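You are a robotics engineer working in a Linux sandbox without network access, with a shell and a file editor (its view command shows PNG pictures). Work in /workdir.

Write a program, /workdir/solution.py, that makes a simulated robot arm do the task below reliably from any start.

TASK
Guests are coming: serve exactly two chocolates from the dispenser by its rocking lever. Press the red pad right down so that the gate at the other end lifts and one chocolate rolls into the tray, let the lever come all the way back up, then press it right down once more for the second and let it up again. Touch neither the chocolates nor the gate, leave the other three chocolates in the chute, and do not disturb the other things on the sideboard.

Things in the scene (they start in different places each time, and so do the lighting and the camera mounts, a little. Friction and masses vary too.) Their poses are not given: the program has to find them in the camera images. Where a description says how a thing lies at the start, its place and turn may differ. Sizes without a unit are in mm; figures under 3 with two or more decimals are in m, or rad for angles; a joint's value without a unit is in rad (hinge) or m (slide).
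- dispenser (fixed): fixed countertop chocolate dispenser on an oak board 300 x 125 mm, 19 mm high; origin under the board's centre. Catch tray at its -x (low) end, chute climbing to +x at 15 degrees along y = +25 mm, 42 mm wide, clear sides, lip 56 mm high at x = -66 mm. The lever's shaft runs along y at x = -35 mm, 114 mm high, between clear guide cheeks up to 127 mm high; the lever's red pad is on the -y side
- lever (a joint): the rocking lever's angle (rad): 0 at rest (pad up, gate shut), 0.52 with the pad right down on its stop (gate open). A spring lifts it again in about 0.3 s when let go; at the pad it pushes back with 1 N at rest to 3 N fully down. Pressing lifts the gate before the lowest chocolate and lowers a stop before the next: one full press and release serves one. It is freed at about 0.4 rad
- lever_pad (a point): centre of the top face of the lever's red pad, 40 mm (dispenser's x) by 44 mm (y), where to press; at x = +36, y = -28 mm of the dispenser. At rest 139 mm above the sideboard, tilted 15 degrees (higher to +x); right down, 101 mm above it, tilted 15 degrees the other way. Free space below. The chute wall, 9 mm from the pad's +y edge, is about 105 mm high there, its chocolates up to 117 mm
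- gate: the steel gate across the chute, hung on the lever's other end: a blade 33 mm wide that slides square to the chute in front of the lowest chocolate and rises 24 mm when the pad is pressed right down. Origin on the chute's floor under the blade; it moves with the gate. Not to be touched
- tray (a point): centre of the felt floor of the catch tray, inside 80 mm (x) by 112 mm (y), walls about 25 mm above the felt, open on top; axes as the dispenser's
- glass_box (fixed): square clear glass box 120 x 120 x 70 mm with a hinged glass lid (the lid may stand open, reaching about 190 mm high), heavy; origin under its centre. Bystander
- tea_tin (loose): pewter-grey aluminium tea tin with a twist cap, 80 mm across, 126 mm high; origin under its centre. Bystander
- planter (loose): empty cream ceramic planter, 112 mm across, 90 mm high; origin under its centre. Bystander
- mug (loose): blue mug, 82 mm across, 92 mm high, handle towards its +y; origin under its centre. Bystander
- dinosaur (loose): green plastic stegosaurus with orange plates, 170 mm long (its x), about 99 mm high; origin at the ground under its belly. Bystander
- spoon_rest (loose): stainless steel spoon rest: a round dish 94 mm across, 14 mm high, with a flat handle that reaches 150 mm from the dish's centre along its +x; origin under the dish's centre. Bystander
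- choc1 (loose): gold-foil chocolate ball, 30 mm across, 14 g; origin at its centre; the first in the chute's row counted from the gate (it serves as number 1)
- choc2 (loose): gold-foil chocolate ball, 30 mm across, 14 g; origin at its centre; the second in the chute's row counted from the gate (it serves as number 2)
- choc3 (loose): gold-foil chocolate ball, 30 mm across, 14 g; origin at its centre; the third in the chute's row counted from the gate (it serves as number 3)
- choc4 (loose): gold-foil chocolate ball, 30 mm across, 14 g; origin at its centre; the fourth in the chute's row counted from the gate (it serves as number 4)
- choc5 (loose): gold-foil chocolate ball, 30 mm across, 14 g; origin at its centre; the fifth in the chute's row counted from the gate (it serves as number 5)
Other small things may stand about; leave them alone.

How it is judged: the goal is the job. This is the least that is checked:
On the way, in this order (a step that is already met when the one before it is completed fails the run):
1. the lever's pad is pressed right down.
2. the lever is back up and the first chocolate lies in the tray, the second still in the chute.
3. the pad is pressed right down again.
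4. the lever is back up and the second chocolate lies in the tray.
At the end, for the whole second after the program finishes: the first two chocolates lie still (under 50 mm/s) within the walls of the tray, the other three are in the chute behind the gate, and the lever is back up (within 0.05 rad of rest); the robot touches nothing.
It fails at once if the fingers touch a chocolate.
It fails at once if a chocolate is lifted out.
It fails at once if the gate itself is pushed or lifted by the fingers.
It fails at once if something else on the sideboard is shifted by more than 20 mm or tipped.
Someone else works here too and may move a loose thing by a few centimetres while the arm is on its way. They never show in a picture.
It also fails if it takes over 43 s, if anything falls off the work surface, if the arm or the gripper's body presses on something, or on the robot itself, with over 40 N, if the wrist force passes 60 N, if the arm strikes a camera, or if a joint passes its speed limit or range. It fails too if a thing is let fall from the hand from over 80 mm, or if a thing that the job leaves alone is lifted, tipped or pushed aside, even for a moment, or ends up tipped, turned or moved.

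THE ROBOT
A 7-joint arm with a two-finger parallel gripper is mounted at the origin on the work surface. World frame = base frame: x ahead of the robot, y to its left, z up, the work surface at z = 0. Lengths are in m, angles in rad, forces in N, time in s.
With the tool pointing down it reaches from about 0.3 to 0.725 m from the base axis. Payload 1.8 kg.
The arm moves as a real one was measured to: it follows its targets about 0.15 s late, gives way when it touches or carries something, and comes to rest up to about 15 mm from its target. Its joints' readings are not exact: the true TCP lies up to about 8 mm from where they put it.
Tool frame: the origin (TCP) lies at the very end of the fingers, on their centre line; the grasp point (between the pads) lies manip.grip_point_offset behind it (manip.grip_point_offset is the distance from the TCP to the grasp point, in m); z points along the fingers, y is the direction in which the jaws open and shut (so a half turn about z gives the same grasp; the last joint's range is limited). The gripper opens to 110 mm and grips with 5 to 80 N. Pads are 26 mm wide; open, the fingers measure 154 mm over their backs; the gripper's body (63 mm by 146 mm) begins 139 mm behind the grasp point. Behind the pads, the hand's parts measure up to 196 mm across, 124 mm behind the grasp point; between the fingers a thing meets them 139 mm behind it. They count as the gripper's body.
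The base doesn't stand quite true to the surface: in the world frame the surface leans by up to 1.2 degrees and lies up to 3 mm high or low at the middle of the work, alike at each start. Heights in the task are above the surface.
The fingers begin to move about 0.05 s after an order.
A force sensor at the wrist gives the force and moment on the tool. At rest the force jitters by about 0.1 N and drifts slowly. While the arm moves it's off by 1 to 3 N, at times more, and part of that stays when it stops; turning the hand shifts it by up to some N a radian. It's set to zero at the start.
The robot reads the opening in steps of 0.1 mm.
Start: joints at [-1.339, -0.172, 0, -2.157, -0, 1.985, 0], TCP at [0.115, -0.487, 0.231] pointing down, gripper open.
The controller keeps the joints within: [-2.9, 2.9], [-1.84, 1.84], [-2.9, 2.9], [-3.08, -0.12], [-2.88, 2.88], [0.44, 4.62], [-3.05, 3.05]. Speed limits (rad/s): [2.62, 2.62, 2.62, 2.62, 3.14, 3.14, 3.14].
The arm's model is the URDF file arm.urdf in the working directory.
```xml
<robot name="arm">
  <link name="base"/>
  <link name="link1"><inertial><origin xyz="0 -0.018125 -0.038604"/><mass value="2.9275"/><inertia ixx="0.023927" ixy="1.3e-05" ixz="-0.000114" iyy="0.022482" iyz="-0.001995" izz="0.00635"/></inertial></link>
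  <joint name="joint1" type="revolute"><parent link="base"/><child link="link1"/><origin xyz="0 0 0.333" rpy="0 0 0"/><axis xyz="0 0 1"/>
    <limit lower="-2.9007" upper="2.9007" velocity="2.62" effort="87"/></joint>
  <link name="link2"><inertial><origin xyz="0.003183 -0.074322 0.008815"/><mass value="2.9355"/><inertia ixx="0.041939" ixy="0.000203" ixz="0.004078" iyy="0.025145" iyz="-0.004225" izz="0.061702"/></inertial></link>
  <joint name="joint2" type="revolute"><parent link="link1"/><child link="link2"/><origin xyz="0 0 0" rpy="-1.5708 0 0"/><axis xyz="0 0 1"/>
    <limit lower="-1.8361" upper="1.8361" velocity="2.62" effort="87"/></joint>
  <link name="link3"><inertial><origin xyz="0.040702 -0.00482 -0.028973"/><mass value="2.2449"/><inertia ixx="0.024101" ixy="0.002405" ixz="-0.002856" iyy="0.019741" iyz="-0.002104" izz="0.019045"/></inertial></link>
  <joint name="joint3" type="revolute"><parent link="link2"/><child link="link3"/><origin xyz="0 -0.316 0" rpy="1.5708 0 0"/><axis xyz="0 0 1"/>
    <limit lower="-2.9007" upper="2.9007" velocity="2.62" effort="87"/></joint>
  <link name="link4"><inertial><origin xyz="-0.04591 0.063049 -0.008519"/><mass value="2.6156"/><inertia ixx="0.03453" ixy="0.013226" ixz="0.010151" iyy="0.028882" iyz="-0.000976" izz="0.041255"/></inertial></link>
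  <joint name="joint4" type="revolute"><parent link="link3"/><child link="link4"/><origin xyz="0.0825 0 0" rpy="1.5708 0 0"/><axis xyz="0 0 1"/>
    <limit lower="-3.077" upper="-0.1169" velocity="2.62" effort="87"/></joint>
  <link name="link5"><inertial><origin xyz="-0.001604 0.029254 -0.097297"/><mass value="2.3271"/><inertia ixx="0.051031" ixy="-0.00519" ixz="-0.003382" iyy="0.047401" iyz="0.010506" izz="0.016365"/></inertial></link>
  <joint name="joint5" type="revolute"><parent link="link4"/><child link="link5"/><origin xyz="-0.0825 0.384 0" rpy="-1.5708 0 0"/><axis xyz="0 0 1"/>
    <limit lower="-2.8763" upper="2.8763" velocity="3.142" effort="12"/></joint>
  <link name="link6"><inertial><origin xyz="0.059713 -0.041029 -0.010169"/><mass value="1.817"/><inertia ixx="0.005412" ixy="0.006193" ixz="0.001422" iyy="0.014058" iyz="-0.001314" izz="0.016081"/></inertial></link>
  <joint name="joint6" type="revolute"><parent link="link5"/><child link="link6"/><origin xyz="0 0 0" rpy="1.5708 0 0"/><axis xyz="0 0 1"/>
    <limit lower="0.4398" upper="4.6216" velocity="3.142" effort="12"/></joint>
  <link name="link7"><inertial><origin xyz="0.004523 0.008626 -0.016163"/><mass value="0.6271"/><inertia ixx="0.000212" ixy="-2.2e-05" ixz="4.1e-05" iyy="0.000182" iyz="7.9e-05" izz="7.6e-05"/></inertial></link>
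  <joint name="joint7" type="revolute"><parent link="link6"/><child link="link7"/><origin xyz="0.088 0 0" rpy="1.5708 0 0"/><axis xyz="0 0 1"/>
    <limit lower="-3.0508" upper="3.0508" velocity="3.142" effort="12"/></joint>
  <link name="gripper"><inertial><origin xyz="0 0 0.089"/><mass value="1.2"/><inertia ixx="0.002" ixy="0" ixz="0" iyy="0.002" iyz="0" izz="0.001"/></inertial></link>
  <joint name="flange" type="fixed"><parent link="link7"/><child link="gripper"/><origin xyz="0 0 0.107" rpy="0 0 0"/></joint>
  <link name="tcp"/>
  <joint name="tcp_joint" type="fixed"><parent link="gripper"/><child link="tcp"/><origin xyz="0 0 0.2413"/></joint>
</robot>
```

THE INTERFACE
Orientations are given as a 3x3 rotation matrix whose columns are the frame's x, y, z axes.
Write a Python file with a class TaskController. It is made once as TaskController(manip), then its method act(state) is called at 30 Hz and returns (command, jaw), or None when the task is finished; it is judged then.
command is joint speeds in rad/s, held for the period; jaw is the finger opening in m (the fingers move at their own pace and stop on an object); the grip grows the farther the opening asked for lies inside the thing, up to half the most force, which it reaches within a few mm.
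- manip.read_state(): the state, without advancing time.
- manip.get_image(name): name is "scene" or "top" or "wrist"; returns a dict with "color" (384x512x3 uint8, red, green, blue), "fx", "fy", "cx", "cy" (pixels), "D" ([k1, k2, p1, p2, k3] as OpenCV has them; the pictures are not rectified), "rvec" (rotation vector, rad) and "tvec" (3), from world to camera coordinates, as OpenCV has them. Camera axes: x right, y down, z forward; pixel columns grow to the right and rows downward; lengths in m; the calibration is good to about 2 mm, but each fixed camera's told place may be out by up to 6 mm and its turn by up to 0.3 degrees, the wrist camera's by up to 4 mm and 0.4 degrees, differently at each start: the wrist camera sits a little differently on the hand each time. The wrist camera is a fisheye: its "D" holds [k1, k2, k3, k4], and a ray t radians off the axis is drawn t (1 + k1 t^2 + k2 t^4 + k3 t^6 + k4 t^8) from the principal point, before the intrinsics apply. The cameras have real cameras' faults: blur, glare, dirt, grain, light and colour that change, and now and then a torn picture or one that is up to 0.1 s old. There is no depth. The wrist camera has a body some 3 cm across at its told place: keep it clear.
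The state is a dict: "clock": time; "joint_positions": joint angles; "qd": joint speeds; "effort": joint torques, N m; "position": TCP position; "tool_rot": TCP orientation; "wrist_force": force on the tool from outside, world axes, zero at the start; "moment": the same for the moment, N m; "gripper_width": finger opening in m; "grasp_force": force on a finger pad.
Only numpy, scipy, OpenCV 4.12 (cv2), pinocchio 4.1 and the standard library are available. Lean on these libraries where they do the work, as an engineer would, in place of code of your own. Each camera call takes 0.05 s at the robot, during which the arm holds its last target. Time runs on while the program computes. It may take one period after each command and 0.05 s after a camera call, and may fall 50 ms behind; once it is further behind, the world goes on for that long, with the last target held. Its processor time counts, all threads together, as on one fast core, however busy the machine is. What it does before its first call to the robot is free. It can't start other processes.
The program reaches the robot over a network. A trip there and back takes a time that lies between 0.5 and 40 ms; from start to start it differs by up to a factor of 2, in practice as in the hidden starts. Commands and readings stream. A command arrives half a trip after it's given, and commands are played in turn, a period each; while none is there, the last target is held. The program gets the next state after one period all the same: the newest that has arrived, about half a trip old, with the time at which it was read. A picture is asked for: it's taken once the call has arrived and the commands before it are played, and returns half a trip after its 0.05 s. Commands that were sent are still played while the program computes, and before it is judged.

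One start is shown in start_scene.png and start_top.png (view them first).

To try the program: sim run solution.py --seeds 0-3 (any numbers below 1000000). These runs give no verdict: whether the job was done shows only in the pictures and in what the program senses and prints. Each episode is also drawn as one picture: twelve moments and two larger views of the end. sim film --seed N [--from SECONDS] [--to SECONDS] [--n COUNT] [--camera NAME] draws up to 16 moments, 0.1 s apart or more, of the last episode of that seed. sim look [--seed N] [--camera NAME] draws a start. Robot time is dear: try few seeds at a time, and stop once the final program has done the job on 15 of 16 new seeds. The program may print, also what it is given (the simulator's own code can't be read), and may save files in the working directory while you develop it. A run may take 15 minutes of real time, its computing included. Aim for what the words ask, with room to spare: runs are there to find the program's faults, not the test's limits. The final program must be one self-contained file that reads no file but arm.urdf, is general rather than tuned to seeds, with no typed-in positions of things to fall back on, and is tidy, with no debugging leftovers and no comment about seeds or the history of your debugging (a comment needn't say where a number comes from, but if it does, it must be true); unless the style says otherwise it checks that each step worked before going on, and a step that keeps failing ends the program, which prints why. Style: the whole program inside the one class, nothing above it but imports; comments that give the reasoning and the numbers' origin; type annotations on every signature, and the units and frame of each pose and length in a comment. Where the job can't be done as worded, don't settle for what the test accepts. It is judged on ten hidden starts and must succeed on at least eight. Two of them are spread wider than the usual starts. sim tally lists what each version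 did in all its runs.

View /workdir/start_scene.png

View /workdir/start_top.png

```bash
cd /workdir; ls -la; sim --help; sim run --help; sim look --help; sim film --help; nproc; python3 -c "import cv2, pinocchio, scipy; print(cv2.__version__)"; python3 -c "import matplotlib"
```

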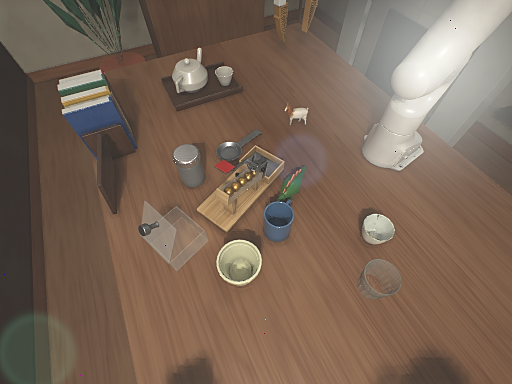

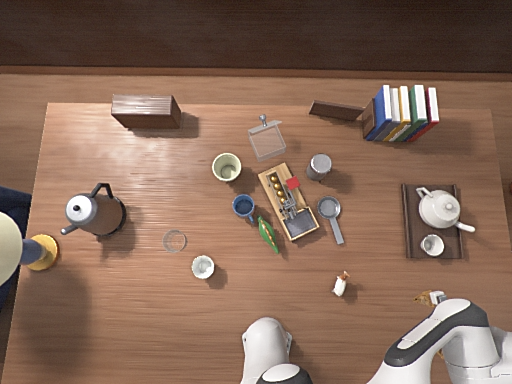

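```text
total 528
drwxr-xr-x  3 agent agent   4096 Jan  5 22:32 .
drwxr-xr-x 23 root  root    4096 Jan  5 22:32 ..
-rw-r--r--  1 agent agent   3548 Jan  1  1970 arm.urdf
drwxr-xr-x  2 agent agent   4096 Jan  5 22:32 pics
-rw-r--r--  1 agent agent 241236 Jan  1  1970 start_scene.png
-rw-r--r--  1 agent agent 279339 Jan  1  1970 start_top.png
usage: sim [-h] {run,look,film,tally} ...

positional arguments:
  {run,look,film,tally}

options:
  -h, --help            show this help message and exit
usage: sim run [-h] [--seeds SEEDS] [--film] program

positional arguments:
  program

options:
  -h, --help     show this help message and exit
  --seeds SEEDS
  --film
usage: sim look [-h] [--seed SEED] [--camera CAMERA]

options:
  -h, --help       show this help message and exit
  --seed SEED
  --camera CAMERA
usage: sim film [-h] [--seed SEED] [--from START] [--to STOP] [--n N]
                [--camera CAMERA]

options:
  -h, --help       show this help message and exit
  --seed SEED
  --from START
  --to STOP
  --n N
  --camera CAMERA
4
4.12.0
Traceback (most recent call last):
  File "<string>", line 1, in <module>
    import matplotlib
ModuleNotFoundError: No module named 'matplotlib'
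```

```bash
cd /workdir; ls pics; for s in 0 1 2 3 4 5; do sim look --seed $s --camera top; done; sim look --seed 0 --camera wrist; sim look --seed 1; ls pics; sim tally
```

```text
picture: /workdir/pics/look_1.png
picture: /workdir/pics/look_2.png
picture: /workdir/pics/look_3.png
picture: /workdir/pics/look_4.png
picture: /workdir/pics/look_5.png
picture: /workdir/pics/look_6.png
picture: /workdir/pics/look_7.png
picture: /workdir/pics/look_8.png
look_1.png
look_2.png
look_3.png
look_4.png
look_5.png
look_6.png
look_7.png
look_8.png
no runs yet
```

```bash
cd /workdir; python3 -c "
import cv2,numpy as np
im=[cv2.imread(f'pics/look_{i}.png') for i in range(1,9)]
print([i.shape for i in im])
cv2.imwrite('m.png',np.vstack([np.hstack(im[0:3]),np.hstack(im[3:6])]))
"
```

View /workdir/m.png

View /workdir/pics/look_7.png

```text
[(384, 512, 3), (384, 512, 3), (384, 512, 3), (384, 512, 3), (384, 512, 3), (384, 512, 3), (384, 512, 3), (384, 512, 3)]
```

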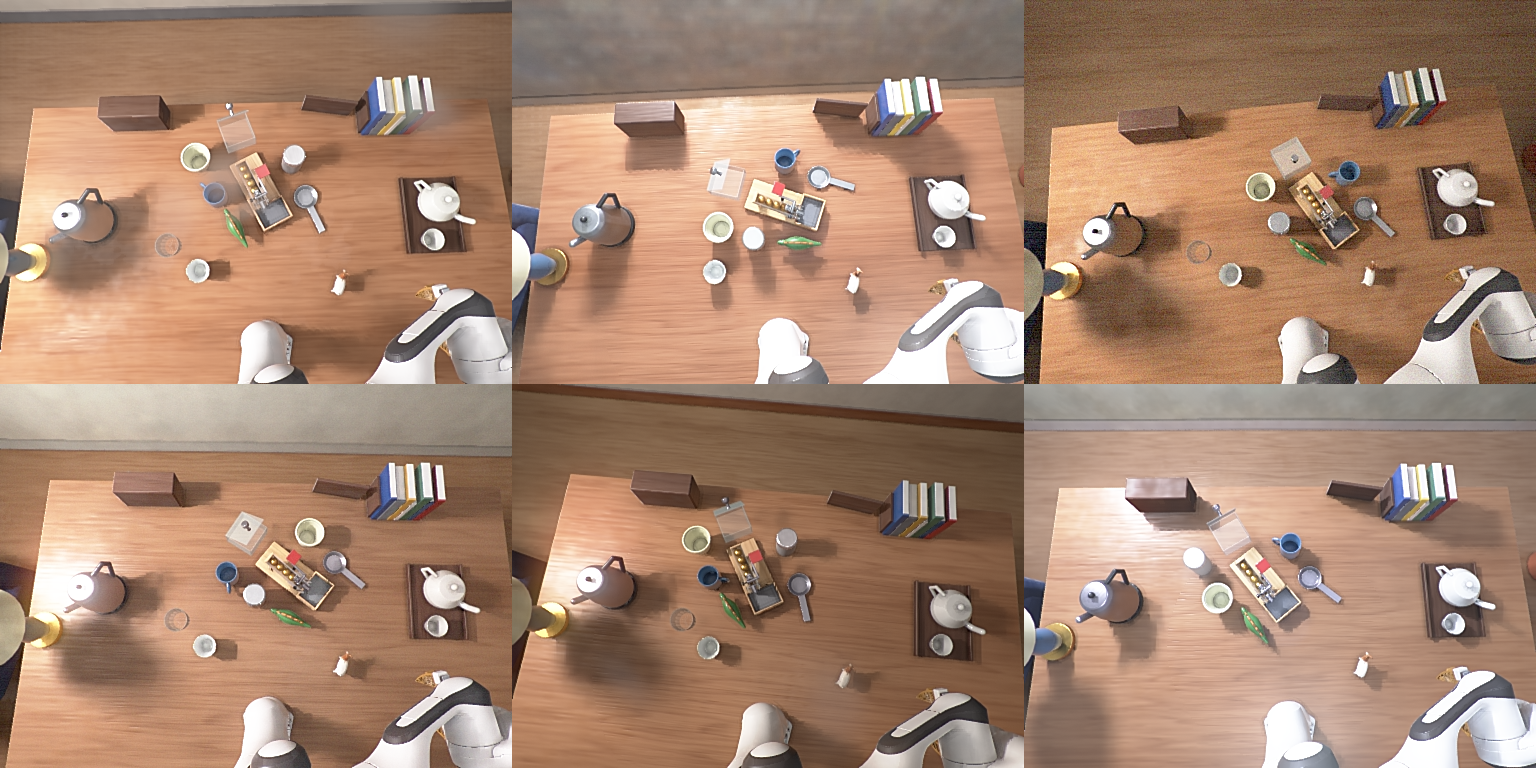

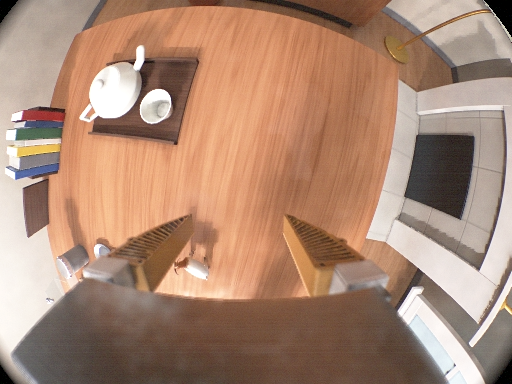

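```bash
cd /workdir; mkdir -p d; cat > probe.py <<'E'
import numpy as np, pickle, time, cv2
class TaskController:
    def __init__(s,m): s.m=m
    def act(s,st):
        np.set_printoptions(precision=4,suppress=True)
        d={n:s.m.get_image(n) for n in('top','scene','wrist')}
        print(st, s.m.grip_point_offset)
        for n,i in d.items():
            R=cv2.Rodrigues(np.array(i['rvec'],float))[0]; c=-R.T@np.array(i['tvec'])
            print(n,{k:v for k,v in i.items() if k!='color'},c)
        Rt=np.array(st['tool_rot']); print(Rt.T@(c-st['position']),Rt.T@R.T)
        d['state']=st
        pickle.dump(d,open(f'd/start_{time.time_ns()}.pkl','wb'))
        return None
E
sim run probe.py --seeds 0-1; ls d
```

```text
seed 0: ran (1.57 s)
  peaks (forces smoothed over 0.04 s; joint_speed as a share of its limit): {'wrist_N': 0.06, 'joint_speed': 0.0}
  printed:
    {'clock': 0.0, 'joint_positions': array([-1.339 , -0.1727,  0.0001, -2.1591, -0.    ,  1.9854,  0.    ]), 'qd': array([-0.0007, -0.0006, -0.0004, -0.0003,  0.0002,  0.0015,  0.0003]), 'effort': array([ -0.3263, -27.1749,  -0.5014,  25.4648,   0.7359,   2.7153,
             0.0254]), 'position': array([ 0.1147, -0.4858,  0.2305]), 'tool_rot': array([[ 0.2298, -0.9732, -0.0003],
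           [-0.9732, -0.2298,  0.0011],
           [-0.0011,  0.    , -1.    ]]), 'wrist_force': array([0., 0., 0.]), 'moment': array([-0.0038, -0.0025, -0.0057]), 'grasp_force': 0.0, 'gripper_width': 0.11045999999999999} 0.0189
    top {'fx': 312.232, 'fy': 311.79200000000003, 'cx': 260.212, 'cy': 192.116, 'D': array([-0.0514,  0.0587, -0.0005,  0.0008, -0.0193]), 'rvec': array([ 2.0802, -2.1359,  0.2263]), 'tvec': array([0.0247, 0.547 , 1.1326])} [0.2943 0.0132 1.223 ]
    scene {'fx': 265.7422222222222, 'fy': 265.7422222222222, 'cx': 255.5, 'cy': 191.5, 'D': array([ 0.001 , -0.0002,  0.    ,  0.    ,  0.    ]), 'rvec': array([ 0.6711,  2.8407, -0.7825]), 'tvec': array([ 0.4566, -0.1704,  0.9578])} [0.6913 0.3661 0.7368]
    wrist {'fx': 196.928, 'fy': 196.9472, 'cx': 250.23919999999998, 'cy': 201.9608, 'D': array([-0.0232,  0.0018, -0.0002, -0.0006]), 'rvec': array([-0.3591,  3.0734,  0.3554]), 'tvec': array([-0.0171,  0.4568,  0.5695])} [ 0.116  -0.5631  0.4502]
    [ 0.0752  0.0165 -0.2198] [[ 0.0008 -0.9739 -0.2272]
     [ 1.      0.0007  0.0005]
     [-0.0003 -0.2272  0.9739]]
seed 1: ran (1.54 s)
  peaks (forces smoothed over 0.04 s; joint_speed as a share of its limit): {'wrist_N': 0.06, 'joint_speed': 0.0}
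  printed:
    {'clock': 0.0, 'joint_positions': array([-1.339 , -0.1727,  0.0001, -2.1591,  0.    ,  1.9854, -0.    ]), 'qd': array([-0.0006, -0.0004,  0.0009,  0.0004,  0.0003,  0.001 ,  0.0005]), 'effort': array([ -0.3238, -27.156 ,  -0.4923,  25.4873,   0.7528,   2.7225,
             0.0251]), 'position': array([ 0.1147, -0.4858,  0.2305]), 'tool_rot': array([[ 0.2298, -0.9732, -0.0003],
           [-0.9732, -0.2298,  0.0011],
           [-0.0011,  0.    , -1.    ]]), 'wrist_force': array([0., 0., 0.]), 'moment': array([ 0.0057, -0.0129,  0.0038]), 'grasp_force': 0.0, 'gripper_width': 0.11045999999999999} 0.0189
    top {'fx': 312.232, 'fy': 311.79200000000003, 'cx': 260.212, 'cy': 192.116, 'D': array([-0.0514,  0.0587, -0.0005,  0.0008, -0.0193]), 'rvec': array([ 2.0577, -2.146 ,  0.2284]), 'tvec': array([0.0464, 0.5406, 1.1537])} [0.2756 0.0235 1.2446]
    scene {'fx': 265.7422222222222, 'fy': 265.7422222222222, 'cx': 255.5, 'cy': 191.5, 'D': array([ 0.001 , -0.0002,  0.    ,  0.    ,  0.    ]), 'rvec': array([ 0.7401,  2.8197, -0.7667]), 'tvec': array([ 0.4421, -0.1991,  0.9248])} [0.6949 0.3425 0.7001]
    wrist {'fx': 196.928, 'fy': 196.9472, 'cx': 250.23919999999998, 'cy': 201.9608, 'D': array([-0.0232,  0.0018, -0.0002, -0.0006]), 'rvec': array([-0.3591,  3.0734,  0.3554]), 'tvec': array([-0.0171,  0.4568,  0.5695])} [ 0.116  -0.5631  0.4502]
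    [ 0.0752  0.0165 -0.2198] [[ 0.0008 -0.9739 -0.2272]
     [ 1.      0.0007  0.0005]
     [-0.0003 -0.2272  0.9739]]
2 run
start_1799188492530942404.pkl
start_1799188492571371904.pkl
```

```bash
cd /workdir; sed -i '/print(/d' probe.py; sim run probe.py --seeds 2-11 | grep -c ran; cat > v.py <<'E'
import numpy as np,cv2,pickle,glob
for n in('top','scene'):
  o=[]
  for f in sorted(glob.glob('d/start*')):
    d=pickle.load(open(f,'rb'))[n]
    K=np.array([[d['fx'],0,d['cx']],[0,d['fy'],d['cy']],[0,0,1]])
    X,Y=np.meshgrid(np.linspace(.8,.3,380),np.linspace(.25,-.25,380),indexing='ij')
    P=np.stack([X,Y,X*0+.1],-1).reshape(-1,3)
    uv=cv2.projectPoints(P,d['rvec'],d['tvec'],K,d['D'])[0].reshape(380,380,2).astype('f4')
    o.append(cv2.remap(d['color'][...,::-1],uv,None,cv2.INTER_CUBIC))
  cv2.imwrite(f'm_{n}.png',np.vstack([np.hstack(o[i:i+4]) for i in(0,4,8)]))
E
python3 v.py
```

View /workdir/m_top.png

View /workdir/m_scene.png

```text
10
```

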